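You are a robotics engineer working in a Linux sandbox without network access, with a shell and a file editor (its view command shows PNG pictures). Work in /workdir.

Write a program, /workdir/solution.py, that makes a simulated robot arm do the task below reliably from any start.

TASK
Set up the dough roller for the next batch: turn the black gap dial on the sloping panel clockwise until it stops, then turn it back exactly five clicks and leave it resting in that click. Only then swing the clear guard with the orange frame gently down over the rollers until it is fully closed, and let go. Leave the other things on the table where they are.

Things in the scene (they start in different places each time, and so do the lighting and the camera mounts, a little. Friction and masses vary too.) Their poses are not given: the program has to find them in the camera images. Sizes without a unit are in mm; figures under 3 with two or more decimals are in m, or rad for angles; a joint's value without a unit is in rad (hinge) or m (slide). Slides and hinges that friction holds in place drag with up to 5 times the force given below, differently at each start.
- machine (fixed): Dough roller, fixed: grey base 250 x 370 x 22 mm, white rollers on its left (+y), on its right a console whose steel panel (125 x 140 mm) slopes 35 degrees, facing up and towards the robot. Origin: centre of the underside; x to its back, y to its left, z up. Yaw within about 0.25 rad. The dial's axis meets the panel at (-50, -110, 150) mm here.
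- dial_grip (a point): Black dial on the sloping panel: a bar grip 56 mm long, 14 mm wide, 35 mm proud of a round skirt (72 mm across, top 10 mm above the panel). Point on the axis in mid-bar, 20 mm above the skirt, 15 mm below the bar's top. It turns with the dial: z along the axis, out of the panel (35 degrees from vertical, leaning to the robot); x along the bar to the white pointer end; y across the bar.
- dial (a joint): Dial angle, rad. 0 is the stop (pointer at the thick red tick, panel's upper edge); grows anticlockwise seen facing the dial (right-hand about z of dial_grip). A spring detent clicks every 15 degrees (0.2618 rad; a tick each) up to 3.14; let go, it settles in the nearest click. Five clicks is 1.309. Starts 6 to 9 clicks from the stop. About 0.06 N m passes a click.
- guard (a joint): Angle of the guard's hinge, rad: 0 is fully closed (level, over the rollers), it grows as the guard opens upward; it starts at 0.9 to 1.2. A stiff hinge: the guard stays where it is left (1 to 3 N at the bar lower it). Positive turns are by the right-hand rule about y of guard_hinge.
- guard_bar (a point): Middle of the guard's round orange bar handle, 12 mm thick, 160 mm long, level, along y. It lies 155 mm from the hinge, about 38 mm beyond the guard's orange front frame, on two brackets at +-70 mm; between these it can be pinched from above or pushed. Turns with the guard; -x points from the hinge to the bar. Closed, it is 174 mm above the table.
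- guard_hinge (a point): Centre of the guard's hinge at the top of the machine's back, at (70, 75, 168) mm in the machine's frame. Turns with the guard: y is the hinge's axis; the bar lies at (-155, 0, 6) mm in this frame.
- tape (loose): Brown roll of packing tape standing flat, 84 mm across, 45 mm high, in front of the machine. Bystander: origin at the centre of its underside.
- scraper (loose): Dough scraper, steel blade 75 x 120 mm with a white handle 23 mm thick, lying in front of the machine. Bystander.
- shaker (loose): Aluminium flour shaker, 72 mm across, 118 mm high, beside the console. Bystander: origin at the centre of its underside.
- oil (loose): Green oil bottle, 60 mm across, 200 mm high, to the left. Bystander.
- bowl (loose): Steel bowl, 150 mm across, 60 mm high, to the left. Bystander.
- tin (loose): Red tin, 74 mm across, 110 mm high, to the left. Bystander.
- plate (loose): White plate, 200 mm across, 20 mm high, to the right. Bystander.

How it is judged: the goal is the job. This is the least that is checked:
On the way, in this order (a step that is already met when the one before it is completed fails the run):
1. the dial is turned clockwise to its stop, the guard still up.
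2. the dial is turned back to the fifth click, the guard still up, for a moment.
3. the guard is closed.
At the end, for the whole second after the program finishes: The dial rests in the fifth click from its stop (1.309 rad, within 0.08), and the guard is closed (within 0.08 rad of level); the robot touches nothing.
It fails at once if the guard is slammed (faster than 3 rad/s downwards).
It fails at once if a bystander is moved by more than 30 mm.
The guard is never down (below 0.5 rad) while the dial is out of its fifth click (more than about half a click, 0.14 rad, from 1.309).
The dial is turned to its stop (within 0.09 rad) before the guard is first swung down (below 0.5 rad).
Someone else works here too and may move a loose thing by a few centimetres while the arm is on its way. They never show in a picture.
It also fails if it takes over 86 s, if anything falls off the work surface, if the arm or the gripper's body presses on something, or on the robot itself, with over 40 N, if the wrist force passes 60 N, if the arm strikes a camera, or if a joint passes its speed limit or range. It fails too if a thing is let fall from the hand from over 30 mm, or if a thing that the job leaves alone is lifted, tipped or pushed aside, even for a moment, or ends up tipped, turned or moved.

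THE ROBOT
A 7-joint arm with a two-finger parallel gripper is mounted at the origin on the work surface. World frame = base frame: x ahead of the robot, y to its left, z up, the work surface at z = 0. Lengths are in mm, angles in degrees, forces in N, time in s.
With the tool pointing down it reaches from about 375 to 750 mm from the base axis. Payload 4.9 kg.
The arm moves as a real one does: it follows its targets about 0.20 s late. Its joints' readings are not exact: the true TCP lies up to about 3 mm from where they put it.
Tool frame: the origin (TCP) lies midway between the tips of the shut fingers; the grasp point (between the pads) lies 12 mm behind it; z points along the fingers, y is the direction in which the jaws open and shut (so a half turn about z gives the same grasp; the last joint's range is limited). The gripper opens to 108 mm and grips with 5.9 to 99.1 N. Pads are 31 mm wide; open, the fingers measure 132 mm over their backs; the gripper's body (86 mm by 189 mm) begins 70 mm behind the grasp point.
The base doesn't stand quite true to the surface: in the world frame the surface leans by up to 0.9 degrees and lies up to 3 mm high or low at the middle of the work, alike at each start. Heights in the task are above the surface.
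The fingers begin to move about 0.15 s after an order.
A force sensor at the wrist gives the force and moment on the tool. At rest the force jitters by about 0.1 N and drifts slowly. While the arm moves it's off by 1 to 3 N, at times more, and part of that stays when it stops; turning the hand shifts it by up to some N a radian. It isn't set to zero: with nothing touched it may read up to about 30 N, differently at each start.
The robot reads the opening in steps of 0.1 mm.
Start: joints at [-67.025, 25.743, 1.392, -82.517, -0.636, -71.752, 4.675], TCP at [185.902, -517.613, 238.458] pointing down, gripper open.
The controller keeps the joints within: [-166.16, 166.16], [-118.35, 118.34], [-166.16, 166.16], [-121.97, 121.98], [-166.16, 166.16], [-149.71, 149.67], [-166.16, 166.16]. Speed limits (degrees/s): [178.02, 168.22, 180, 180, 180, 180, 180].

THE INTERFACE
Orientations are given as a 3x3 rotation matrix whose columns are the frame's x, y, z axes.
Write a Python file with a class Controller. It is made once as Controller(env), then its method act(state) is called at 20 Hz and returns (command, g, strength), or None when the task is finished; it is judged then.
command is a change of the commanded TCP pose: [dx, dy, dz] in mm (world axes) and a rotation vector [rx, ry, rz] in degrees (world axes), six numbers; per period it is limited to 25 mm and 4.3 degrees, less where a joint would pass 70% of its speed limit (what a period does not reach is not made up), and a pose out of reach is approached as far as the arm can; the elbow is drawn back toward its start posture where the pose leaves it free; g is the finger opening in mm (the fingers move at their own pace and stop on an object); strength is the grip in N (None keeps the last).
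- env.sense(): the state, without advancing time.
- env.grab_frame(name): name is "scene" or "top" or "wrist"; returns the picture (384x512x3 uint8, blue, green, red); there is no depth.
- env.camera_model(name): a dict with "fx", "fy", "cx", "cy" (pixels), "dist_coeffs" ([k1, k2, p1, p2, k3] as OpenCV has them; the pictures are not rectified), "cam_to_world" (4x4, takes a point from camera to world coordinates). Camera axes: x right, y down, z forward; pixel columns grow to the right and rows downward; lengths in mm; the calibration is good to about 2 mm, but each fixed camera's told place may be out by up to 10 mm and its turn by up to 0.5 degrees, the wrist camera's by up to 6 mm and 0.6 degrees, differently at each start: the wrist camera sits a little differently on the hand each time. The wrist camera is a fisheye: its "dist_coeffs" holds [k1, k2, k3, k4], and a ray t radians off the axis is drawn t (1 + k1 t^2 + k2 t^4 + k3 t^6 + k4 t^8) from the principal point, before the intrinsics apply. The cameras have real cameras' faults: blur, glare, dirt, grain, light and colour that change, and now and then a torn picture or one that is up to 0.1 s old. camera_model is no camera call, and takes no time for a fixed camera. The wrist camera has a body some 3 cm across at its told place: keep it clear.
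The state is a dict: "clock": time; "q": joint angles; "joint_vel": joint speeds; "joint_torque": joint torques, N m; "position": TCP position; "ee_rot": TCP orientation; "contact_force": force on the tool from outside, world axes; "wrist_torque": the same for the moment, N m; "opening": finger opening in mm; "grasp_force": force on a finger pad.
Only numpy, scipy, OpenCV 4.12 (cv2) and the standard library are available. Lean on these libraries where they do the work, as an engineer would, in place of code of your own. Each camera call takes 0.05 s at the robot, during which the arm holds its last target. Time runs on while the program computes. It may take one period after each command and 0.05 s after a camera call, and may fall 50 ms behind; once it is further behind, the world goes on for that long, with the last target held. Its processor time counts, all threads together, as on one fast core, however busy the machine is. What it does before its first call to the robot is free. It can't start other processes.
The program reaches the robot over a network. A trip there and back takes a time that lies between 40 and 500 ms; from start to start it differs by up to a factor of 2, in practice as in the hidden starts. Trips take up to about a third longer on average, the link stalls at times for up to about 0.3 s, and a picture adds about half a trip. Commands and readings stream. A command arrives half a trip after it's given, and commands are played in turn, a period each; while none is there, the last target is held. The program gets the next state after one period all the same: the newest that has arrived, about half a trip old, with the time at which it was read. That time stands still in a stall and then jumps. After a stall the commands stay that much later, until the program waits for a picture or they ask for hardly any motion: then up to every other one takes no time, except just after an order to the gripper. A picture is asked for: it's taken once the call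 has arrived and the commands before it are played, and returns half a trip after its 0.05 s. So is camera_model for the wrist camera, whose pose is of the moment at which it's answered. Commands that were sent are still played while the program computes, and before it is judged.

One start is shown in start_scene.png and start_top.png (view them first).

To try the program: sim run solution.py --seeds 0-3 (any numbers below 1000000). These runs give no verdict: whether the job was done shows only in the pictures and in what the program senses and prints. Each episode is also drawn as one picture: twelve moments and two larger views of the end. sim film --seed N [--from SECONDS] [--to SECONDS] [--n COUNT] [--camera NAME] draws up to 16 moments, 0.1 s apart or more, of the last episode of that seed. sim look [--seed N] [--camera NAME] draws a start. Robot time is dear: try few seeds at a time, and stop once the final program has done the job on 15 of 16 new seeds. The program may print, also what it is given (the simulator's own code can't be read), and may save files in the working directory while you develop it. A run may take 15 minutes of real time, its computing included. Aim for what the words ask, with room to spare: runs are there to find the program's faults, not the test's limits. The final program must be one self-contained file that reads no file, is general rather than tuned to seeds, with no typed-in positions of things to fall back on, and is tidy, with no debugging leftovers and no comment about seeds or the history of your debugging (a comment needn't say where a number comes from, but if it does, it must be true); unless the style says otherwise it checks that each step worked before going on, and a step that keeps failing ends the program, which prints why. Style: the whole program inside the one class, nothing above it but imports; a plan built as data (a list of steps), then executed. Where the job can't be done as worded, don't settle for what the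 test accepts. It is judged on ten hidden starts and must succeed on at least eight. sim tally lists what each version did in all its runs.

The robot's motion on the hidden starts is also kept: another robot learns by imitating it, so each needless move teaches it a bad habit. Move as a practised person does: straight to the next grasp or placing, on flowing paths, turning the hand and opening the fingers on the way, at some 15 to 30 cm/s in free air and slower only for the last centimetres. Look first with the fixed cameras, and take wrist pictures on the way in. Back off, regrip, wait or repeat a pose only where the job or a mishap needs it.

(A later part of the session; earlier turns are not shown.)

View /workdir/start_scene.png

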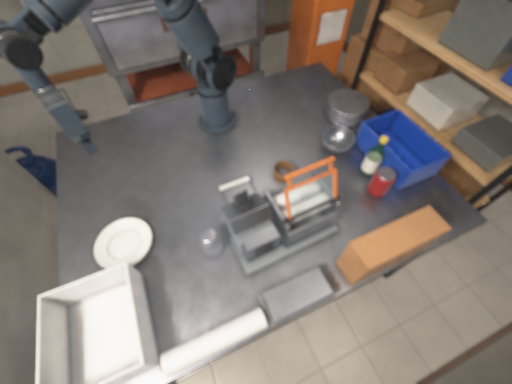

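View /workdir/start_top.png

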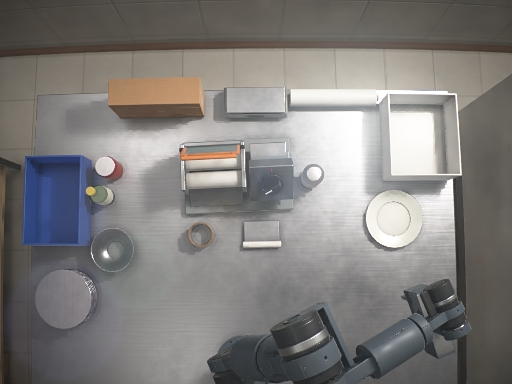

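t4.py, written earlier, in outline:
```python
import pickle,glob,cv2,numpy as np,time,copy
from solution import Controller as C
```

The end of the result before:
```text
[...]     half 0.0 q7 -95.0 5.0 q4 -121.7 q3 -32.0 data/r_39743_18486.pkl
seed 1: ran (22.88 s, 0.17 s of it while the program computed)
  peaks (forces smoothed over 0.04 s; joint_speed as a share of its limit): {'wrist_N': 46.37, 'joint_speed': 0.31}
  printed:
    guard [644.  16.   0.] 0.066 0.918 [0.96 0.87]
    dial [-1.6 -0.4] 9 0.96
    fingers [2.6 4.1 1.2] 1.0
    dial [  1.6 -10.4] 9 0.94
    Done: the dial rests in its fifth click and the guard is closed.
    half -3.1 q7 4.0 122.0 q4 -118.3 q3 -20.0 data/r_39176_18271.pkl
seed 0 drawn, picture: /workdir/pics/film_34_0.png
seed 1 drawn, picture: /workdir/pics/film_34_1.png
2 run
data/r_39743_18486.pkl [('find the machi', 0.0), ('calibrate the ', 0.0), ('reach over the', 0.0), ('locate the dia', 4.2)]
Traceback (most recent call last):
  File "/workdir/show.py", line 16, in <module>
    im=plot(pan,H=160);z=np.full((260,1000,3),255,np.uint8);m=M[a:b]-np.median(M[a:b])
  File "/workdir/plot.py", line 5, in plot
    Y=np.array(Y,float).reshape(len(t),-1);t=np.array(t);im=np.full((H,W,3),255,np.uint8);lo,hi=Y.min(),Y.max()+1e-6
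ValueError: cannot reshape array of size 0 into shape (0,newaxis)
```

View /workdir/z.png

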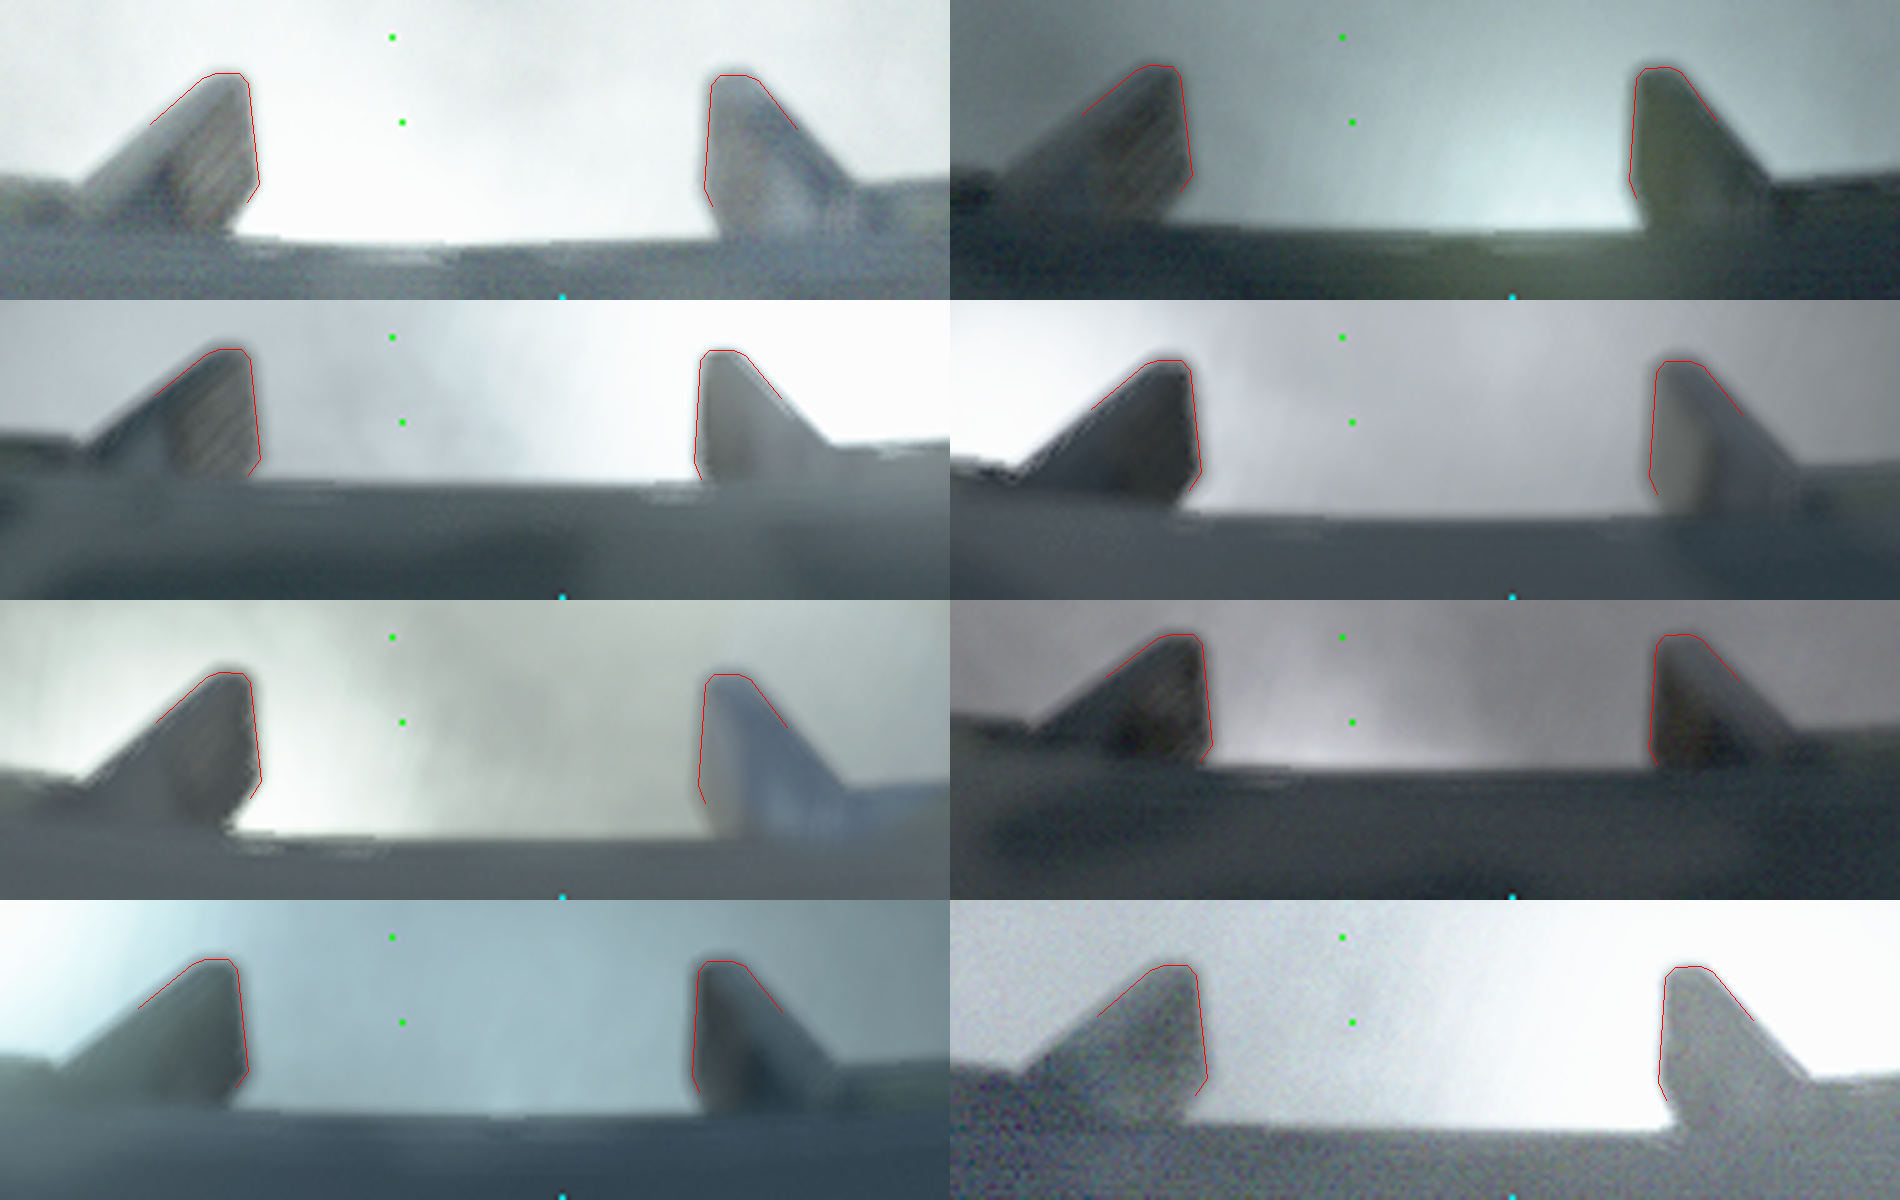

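```bash
cd /workdir; python3 show.py data/r_39176_18271.pkl; python3 -c "
import pickle,numpy as np
np.set_printoptions(precision=1,suppress=True,linewidth=170)
d=pickle.load(open('data/r_39743_18486.pkl','rb'))
for l in d['log'][40::3]: print(round(l[0]['clock'],2),l[0]['q'],l[0]['joint_vel'],l[0]['position']-l[1][:3])"
```

View /workdir/z.png

View /workdir/pics/film_34_1.png

```text
data/r_39176_18271.pkl [('find the machi', 0.0), ('calibrate the ', 0.0), ('reach over the', 0.0), ('locate the dia', 3.8), ('take hold of t', 5.6), ('turn the dial ', 7.3), ('turn the dial ', 10.6), ('let go of the ', 13.0), ('take hold of t', 13.4), ('swing the guar', 16.2), ('let go of the ', 19.4), ('withdraw', 19.8), ('see that the g', 20.7)]
2.95 [ -41.1    8.4   15.3 -109.3   -9.3  -45.   -50.8] [ 22.6  -8.4   6.2 -18.4  -9.4  22.1 -38.6] [-45.7 -80.4   6.5]
3.1 [ -37.6    7.2   16.1 -112.   -10.9  -41.7  -56.5] [ 23.9  -7.4   5.3 -18.3 -11.7  22.8 -35.9] [-41.4 -84.    8. ]
3.25 [ -33.9    6.2   16.8 -114.8  -12.9  -38.2  -61.6] [ 26.2  -6.    3.5 -18.3 -15.3  23.8 -32.2] [-37.  -87.7   9.5]
3.41 [ -29.3    5.4   17.  -117.7  -15.7  -34.4  -66.4] [ 33.   -3.6  -2.1 -17.4 -20.5  24.5 -27.1] [-31.6 -89.3  10.9]
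3.55 [ -23.4    5.2   15.3 -119.9  -18.9  -30.8  -70. ] [ 55.3   0.8 -27.1 -13.  -23.6  25.4 -24.7] [-27.3 -93.4  12.7]
3.7 [ -12.     6.1    7.9 -121.2  -22.3  -26.9  -73.8] [ 94.1  11.1 -69.   -4.8 -21.2  27.2 -26. ] [-21.2 -88.8  13.9]
3.84 [   2.4    8.2   -3.  -121.6  -24.9  -22.9  -77.5] [103.8  17.5 -79.3  -1.4 -14.9  28.6 -26.3] [-14.9 -72.8  11.4]
4.0 [  17.6   11.2  -14.6 -121.7  -26.4  -18.6  -81.7] [ 83.6  18.8 -64.2  -0.3  -4.2  24.9 -24.7] [ -8.  -42.8   6.6]
4.16 [  28.1   13.8  -22.7 -121.7  -26.4  -15.3  -85.3] [ 48.9  13.9 -37.6  -0.    3.4  15.9 -19.3] [ -3.3 -16.4   2.7]
4.3 [  33.    15.3  -26.5 -121.7  -25.8  -13.7  -87.5] [ 21.7   6.9 -17.3   0.    5.1   7.2 -11.7] [-1.7 -3.5  0.7]
4.43 [  34.8   15.9  -28.  -121.6  -25.1  -13.1  -88.7] [ 6.5  2.6 -6.5  1.3  5.1  2.3 -6.4] [-0.9  0.4  0.4]
4.6 [  35.4   16.2  -28.8 -121.4  -24.3  -12.9  -89.5] [ 2.3  1.4 -3.4  1.   4.6  0.4 -4.3] [-0.2 -0.3  0.7]
4.75 [  35.7   16.4  -29.2 -121.3  -23.6  -12.9  -90.1] [ 2.4  1.3 -2.7  0.9  4.4  0.2 -3.8] [-0.  -0.8  0.7]
4.9 [  36.1   16.6  -29.6 -121.1  -23.   -12.8  -90.7] [ 2.4  0.9 -2.3  0.9  4.2  0.1 -3.7] [ 0.  -0.5  0.5]
5.05 [  36.4   16.7  -29.9 -121.   -22.3  -12.8  -91.2] [ 1.9  0.8 -2.2  0.9  4.2 -0.  -3.6] [ 0.  -0.3  0.5]
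5.19 [  36.7   16.8  -30.2 -120.9  -21.8  -12.8  -91.7] [ 1.9  0.9 -2.1  0.7  3.9 -0.1 -3.5] [ 0.1 -0.2  0.5]
5.36 [  37.    17.   -30.5 -120.8  -21.1  -12.8  -92.3] [ 1.8  0.8 -2.1  0.8  3.7 -0.1 -3.5] [ 0.1 -0.2  0.5]
5.5 [  37.2   17.1  -30.8 -120.7  -20.6  -12.8  -92.8] [ 1.6  0.7 -1.9  0.6  3.8  0.  -3.2] [ 0.1 -0.2  0.5]
5.64 [  37.4   17.2  -31.1 -120.6  -20.   -12.8  -93.3] [ 1.5  0.9 -1.8  0.7  3.8  0.1 -3.4] [ 0.1 -0.1  0.5]
5.79 [  37.7   17.3  -31.3 -120.5  -19.5  -12.8  -93.7] [ 1.6  0.7 -1.8  0.6  3.6  0.1 -3. ] [ 0.2 -0.1  0.5]
5.93 [  37.9   17.4  -31.6 -120.4  -19.   -12.9  -94.2] [ 1.4  0.8 -1.6  0.6  3.5 -0.2 -2.9] [ 0.2 -0.1  0.6]
6.1 [  38.1   17.5  -31.9 -120.3  -18.4  -12.9  -94.7] [ 1.3  0.6 -1.5  0.6  3.3 -0.2 -3. ] [ 0.1 -0.2  0.5]
```

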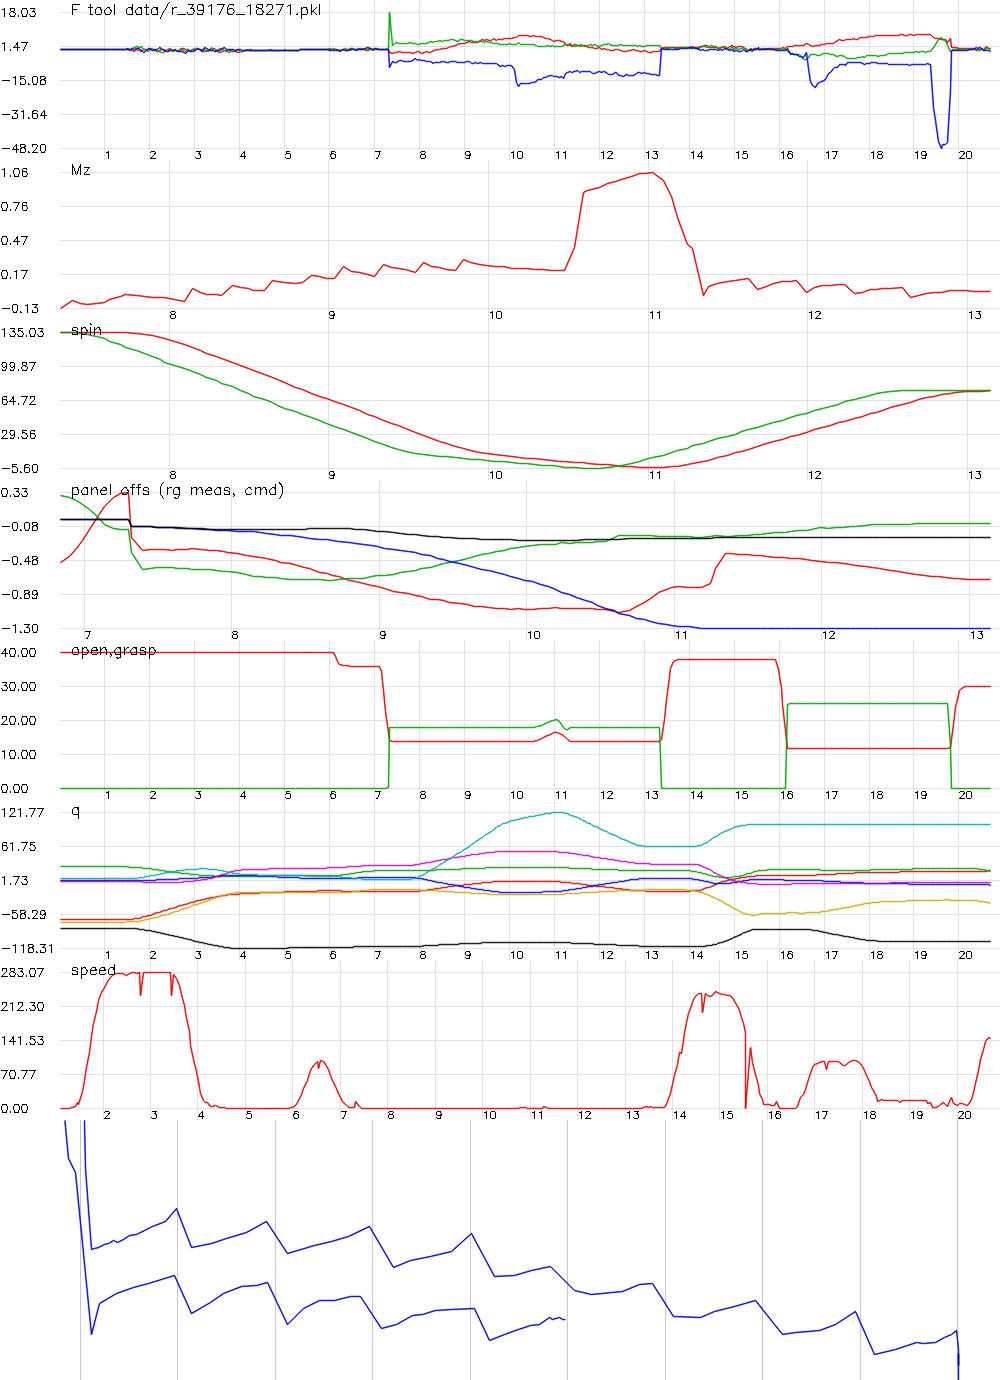

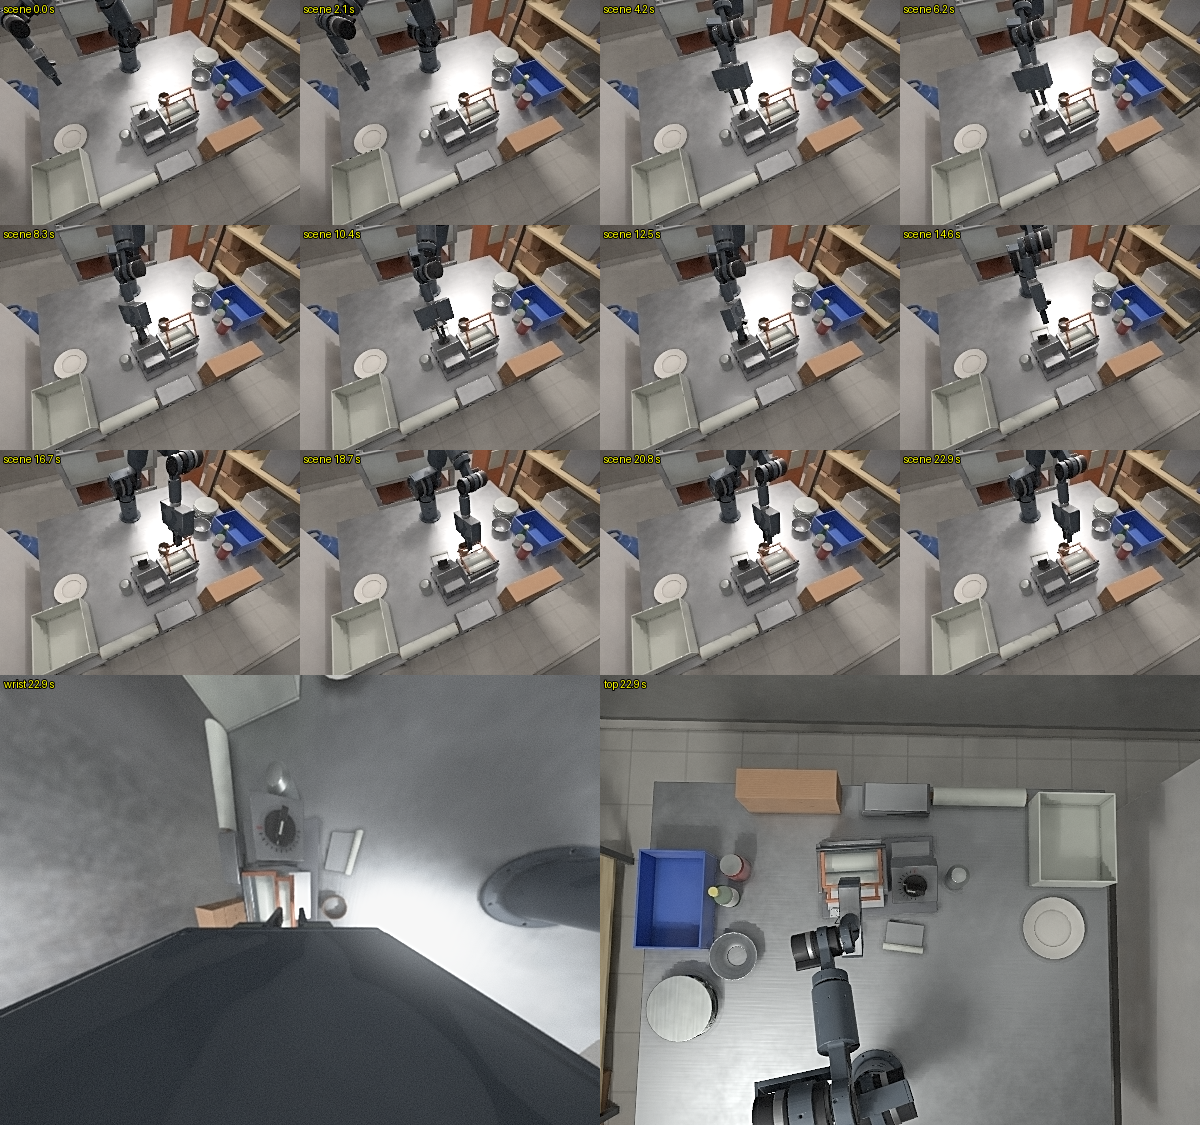

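```bash
cd /workdir; cat > t6.py <<'E'
from t4 import *
from scipy import optimize
P0=[pickle.load(open(f,'rb')) for f in sorted(glob.glob('data/p0_[0-7]*'))]
o=[]
for f in sorted(glob.glob('data/p1_*')):
    d=pickle.load(open(f,'rb'));c,m=mk(d);d0=min(P0,key=lambda e:abs(e['top_m']['cam_to_world']-d['top_m']['cam_to_world']).sum())
    off,_=c.fit_fingers(d0['wrist'],dict(d0['wrist_m'],cam_to_world=MT.copy()),107.5);M=MT.copy();M[:3,3]+=off
    sh=c.fit_dial(d['top'],c.cameras['top'],8,4.5)[0];dl=c.level_shift(sh,c.cameras['top'])@c.turn_about(2,c.yaw);g0=c.guard_angle;g1=g0-dl[0]/(155*(np.sin(g0)+.15*np.cos(g0)))
    w=d['w'][2];cam=dict(w[1],cam_to_world=c.tool_frame(w[2])@M);c.origin=c.origin+c.level_shift(c.fit_dial(w[0],cam,24,2.2)[0],cam)
    r=[]
    for w in d['w'][1:3]:
      cam=dict(w[1],cam_to_world=c.tool_frame(w[2])@M);im=cv2.resize(w[0],None,fx=4,fy=4,interpolation=cv2.INTER_CUBIC)
      for g,col in((g0,(255,0,0)),(g1,(0,255,0))):
        rods=c.rods(c.origin,c.yaw,g);u=(c.project(cam,np.linspace(rods[:,0],rods[:,1],10))+.5)*4-.5
        cv2.polylines(im,list(u.transpose(1,0,2).round().astype(np.int32)),False,col,1)
      x,y=u.mean((0,1)).astype(int);r.append(im[max(y-300,0):max(y-300,0)+600,x-250:x+250])
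    o.append(cv2.vconcat(r));print(g0,g1,dl)
cv2.imwrite('z.png',cv2.hconcat(o))
E
python3 t6.py
```

View /workdir/z.png

```text
Traceback (most recent call last):
  File "/workdir/t6.py", line 15, in <module>
    cv2.polylines(im,list(u.transpose(1,0,2).round().astype(np.int32)),False,col,1)
    ~~~~~~~~~~~~~^^^^^^^^^^^^^^^^^^^^^^^^^^^^^^^^^^^^^^^^^^^^^^^^^^^^^^^^^^^^^^^^^^
cv2.error: OpenCV(4.12.0) /io/opencv/modules/imgproc/src/drawing.cpp:2458: error: (-215:Assertion failed) p.checkVector(2, CV_32S) >= 0 in function 'polylines'
```

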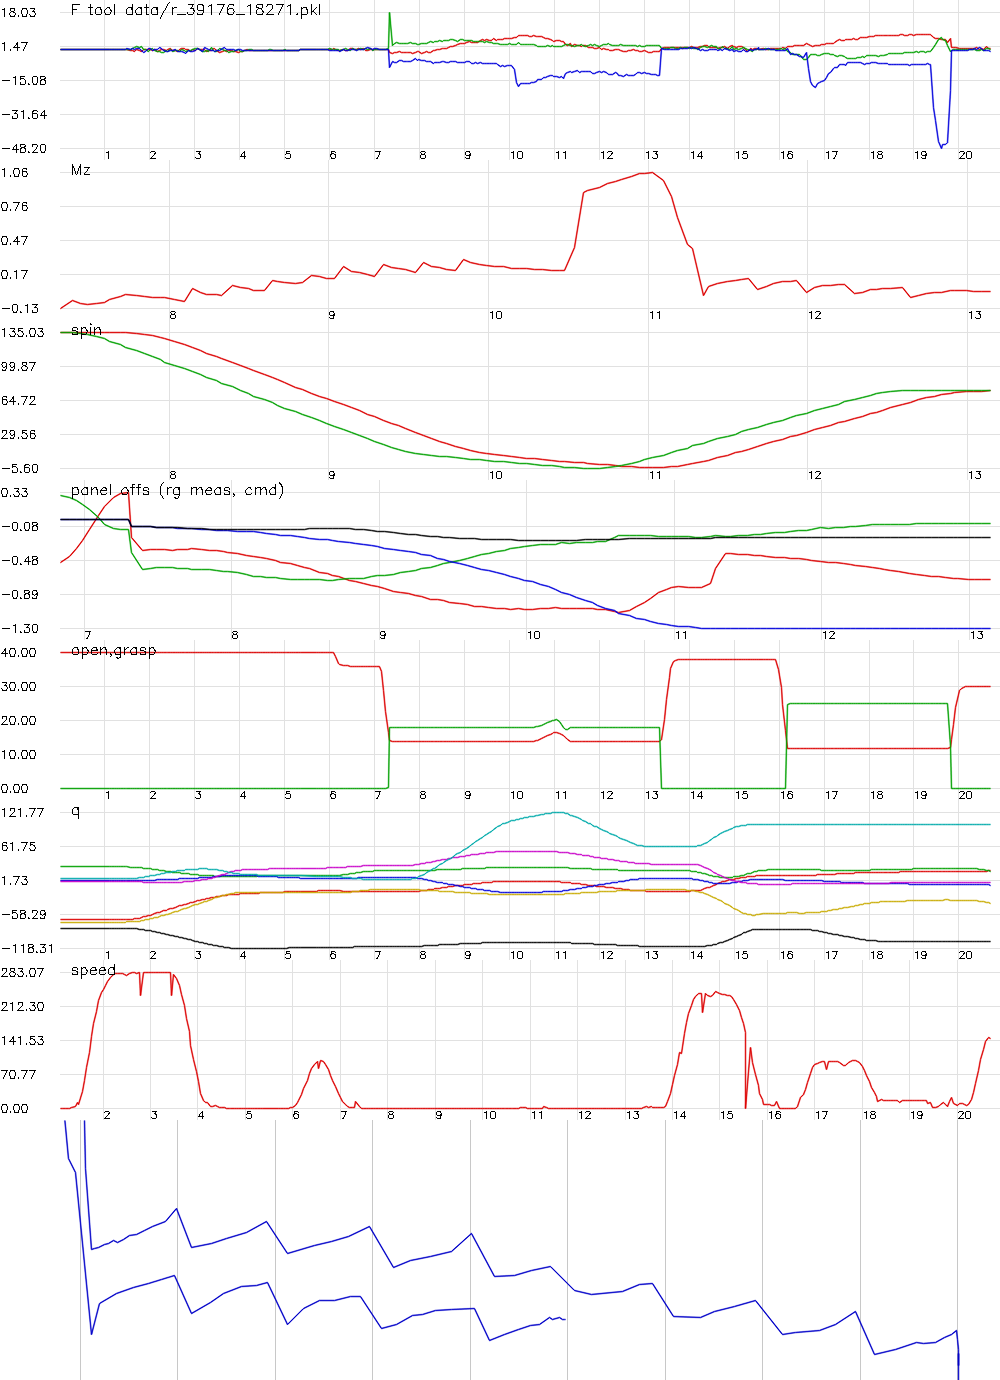

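```bash
cd /workdir; sed -i 's/list(u.transpose(1,0,2).round().astype(np.int32))/list(np.ascontiguousarray(u.transpose(1,0,2).round().astype(np.int32)))/' t6.py; python3 t6.py
```

View /workdir/z.png

```text
0.9517541038762917 0.9517541038762917 [-0.  -2.4  0. ]
0.9176757851550834 0.9280135559682915 [-1.42 -0.35  0.  ]
1.0531731952371868 1.048284175550314 [ 0.71 -2.42  0.  ]
1.1484890027019516 1.1228257275619649 [ 3.87 -3.93  0.  ]
```

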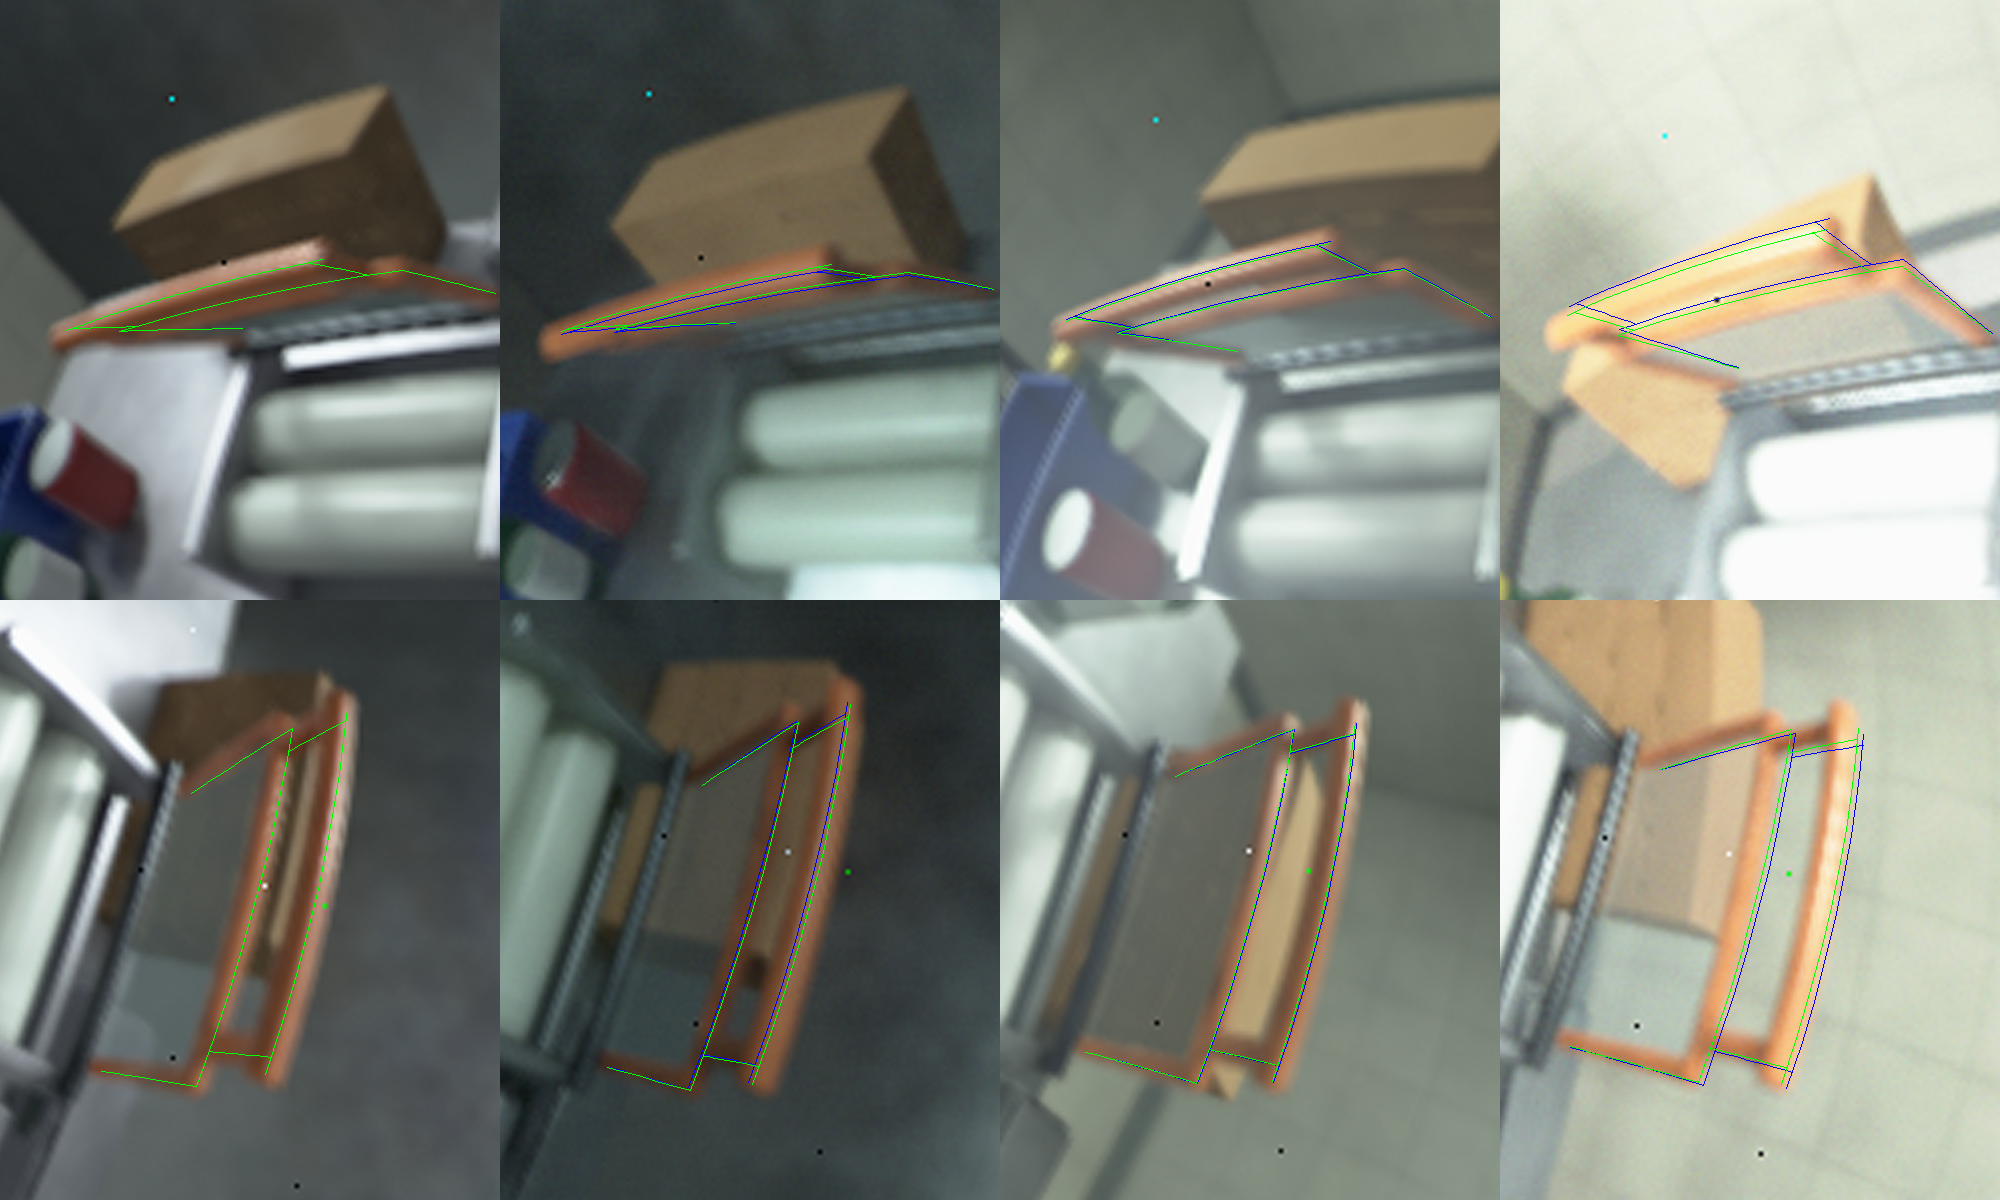

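```bash
cd /workdir; cat > t7.py <<'E'
from t4 import *
P0=[pickle.load(open(f,'rb')) for f in sorted(glob.glob('data/p0_*'))][:20]
for b,f,w,h,z,r in [(76,114,84,12,5.5,4.5),(80,116,85,12,1,4.5),(80,116,85,6,1,4.5),(78,116,84,12,2,5.5),(78,116,85,16,2,5),(78,117,85,12,0,5)]:
    C.RODS=np.array([[[-155,-b,6],[-155,b,6]],[[-f,-w,z],[-f,w,z]],[[-f,-w,z],[-h,-w,z]],[[-f,w,z],[-h,w,z]],[[-f,70,z],[-155,70,6]],[[-f,-70,z],[-155,-70,6]]],float);C.ROD_RADII=np.array([6,r,r,r,4,4]);R=[]
    for d in P0:
        c,m=mk(d);sh=c.fit_dial(d['top'],c.cameras['top'],8,4.5)[0];R.append([c.guard_angle,*m,*sh])
    R=np.array(R);print(b,f,w,h,z,r,R.mean(0).round(3),R.std(0),R[:,0].min(),R[:,0].max(),np.polyfit(R[:,0]-1.05,R[:,3],1))
E
OMP_NUM_THREADS=1 python3 t7.py
cat > t8.py <<'E'
from t4 import *
from scipy.interpolate import BPoly
from scipy.spatial import cKDTree
def box(x,y,z): return C.grid(*[np.linspace(*a,max(2,int(abs(a[1]-a[0])/6))) for a in(x,y,z)])
hand=np.r_[box((-15.5,15.5),(19,31),(-82,0)),box((-15.5,15.5),(-31,-19),(-82,0)),box((-43,43),(-95,95),(-90,-82)),box((56,86),(-1,29),(-205,-174))]
c=C.__new__(C);c.origin=np.array([640,0,0.]);c.yaw=0
for a,b,e,f in[(70,120,150,60),(60,110,110,50),(60,130,100,50),(70,140,110,60)]:
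 for g in(.88,1.22):
  for c.half_turn in(0,-np.pi):
    s=c.dial_pose(np.radians(75)+c.half_turn,20);G=c.guard_pose(g);ctl=[s,c.backed_off(s,a),c.backed_off(s,b),c.backed_off(G,e),c.backed_off(G,f),G]
    path=BPoly(np.array(ctl)[:,None],[0,1])(np.linspace(0,1,60));rods=c.rods(c.origin,0,g);T=cKDTree(np.linspace(rods[:,0],rods[:,1],40).reshape(-1,3))
    D=np.array([T.query(hand@c.hand_rotation(p).T+p[:3])[0].min()-6 for p in path]);foot,ax=c.panel_frame();L=(path[:,:3]-foot)@ax;k=np.argmax(L[:,2]>50)
    Lg=(path[:,:3]-G[:3])@c.hand_rotation(G);j=np.argmax((Lg[:,2]>-22)&(np.arange(60)>40))
    print((a,b,e,f),g,c.half_turn.__round__(),'min',D[:48].min().round(),D.min().round(),'dial lat',L[k,:2],'bar lat',Lg[j,:2],'len',np.linalg.norm(np.diff(path[:,:3],axis=0),axis=1).sum().round(),'top',(path[:,2].max()-G[2]).round())
E
python3 t8.py
```

```text
76 114 84 12 5.5 4.5 [ 1.03  0.96  0.88  0.8  -1.48] [0.09 0.01 0.09 2.04 1.11] 0.9034965936612551 1.1611078168857634 [21.18  1.28]
80 116 85 12 1 4.5 [ 0.95  0.93  0.85 -9.66 -3.02] [0.1  0.02 0.08 1.08 2.03] 0.8193698355827137 1.1047512875935277 [-1.74 -9.83]
80 116 85 6 1 4.5 [ 0.96  0.92  0.84 -9.56 -2.34] [0.1  0.02 0.08 0.88 1.02] 0.8258692610298553 1.1181759284835757 [ 5.75 -9.03]
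78 116 84 12 2 5.5 [ 0.97  0.94  0.86 -8.14 -1.96] [0.1  0.03 0.09 1.96 0.99] 0.8453733195625276 1.1173837824908794 [18.59 -6.7 ]
78 116 85 16 2 5 [ 0.96  0.94  0.86 -9.32 -1.4 ] [0.1  0.02 0.09 0.89 1.02] 0.8332281169740791 1.1102891589048793 [ 7.28 -8.69]
78 117 85 12 0 5 [ 0.93  0.92  0.84 -9.54 -2.74] [0.1  0.03 0.09 1.43 4.98] 0.7949926344276865 1.0952478281769094 [ -5.48 -10.19]
(70, 120, 150, 60) 0.88 0 min 41.0 13.0 dial lat [1.27 1.66] bar lat [-0.52 -0.31] len 352.0 top 61.0
(70, 120, 150, 60) 0.88 -3 min 41.0 13.0 dial lat [1.27 1.66] bar lat [0.52 0.31] len 352.0 top 61.0
(70, 120, 150, 60) 1.22 0 min 40.0 13.0 dial lat [1.73 1.66] bar lat [-0.52 -0.45] len 376.0 top 57.0
(70, 120, 150, 60) 1.22 -3 min 40.0 13.0 dial lat [1.73 1.66] bar lat [0.52 0.45] len 376.0 top 57.0
(60, 110, 110, 50) 0.88 0 min 28.0 13.0 dial lat [1.8  2.57] bar lat [-0.99 -0.56] len 321.0 top 44.0
(60, 110, 110, 50) 0.88 -3 min 28.0 13.0 dial lat [1.8  2.57] bar lat [0.99 0.56] len 321.0 top 44.0
(60, 110, 110, 50) 1.22 0 min 27.0 13.0 dial lat [2.52 2.57] bar lat [-0.99 -0.84] len 346.0 top 41.0
(60, 110, 110, 50) 1.22 -3 min 27.0 13.0 dial lat [2.52 2.57] bar lat [0.99 0.84] len 346.0 top 41.0
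(60, 130, 100, 50) 0.88 0 min 27.0 13.0 dial lat [1.14 1.66] bar lat [-0.99 -0.59] len 324.0 top 43.0
(60, 130, 100, 50) 0.88 -3 min 27.0 13.0 dial lat [1.14 1.66] bar lat [0.99 0.59] len 324.0 top 43.0
(60, 130, 100, 50) 1.22 0 min 26.0 13.0 dial lat [1.61 1.66] bar lat [-0.99 -0.87] len 349.0 top 40.0
(60, 130, 100, 50) 1.22 -3 min 26.0 13.0 dial lat [1.61 1.66] bar lat [0.99 0.87] len 349.0 top 40.0
(70, 140, 110, 60) 0.88 0 min 34.0 13.0 dial lat [1.17 1.66] bar lat [-0.52 -0.32] len 340.0 top 51.0
(70, 140, 110, 60) 0.88 -3 min 34.0 13.0 dial lat [1.17 1.66] bar lat [0.52 0.32] len 340.0 top 51.0
(70, 140, 110, 60) 1.22 0 min 32.0 13.0 dial lat [1.63 1.66] bar lat [-0.52 -0.47] len 365.0 top 47.0
(70, 140, 110, 60) 1.22 -3 min 32.0 13.0 dial lat [1.63 1.66] bar lat [0.52 0.47] len 365.0 top 47.0
```

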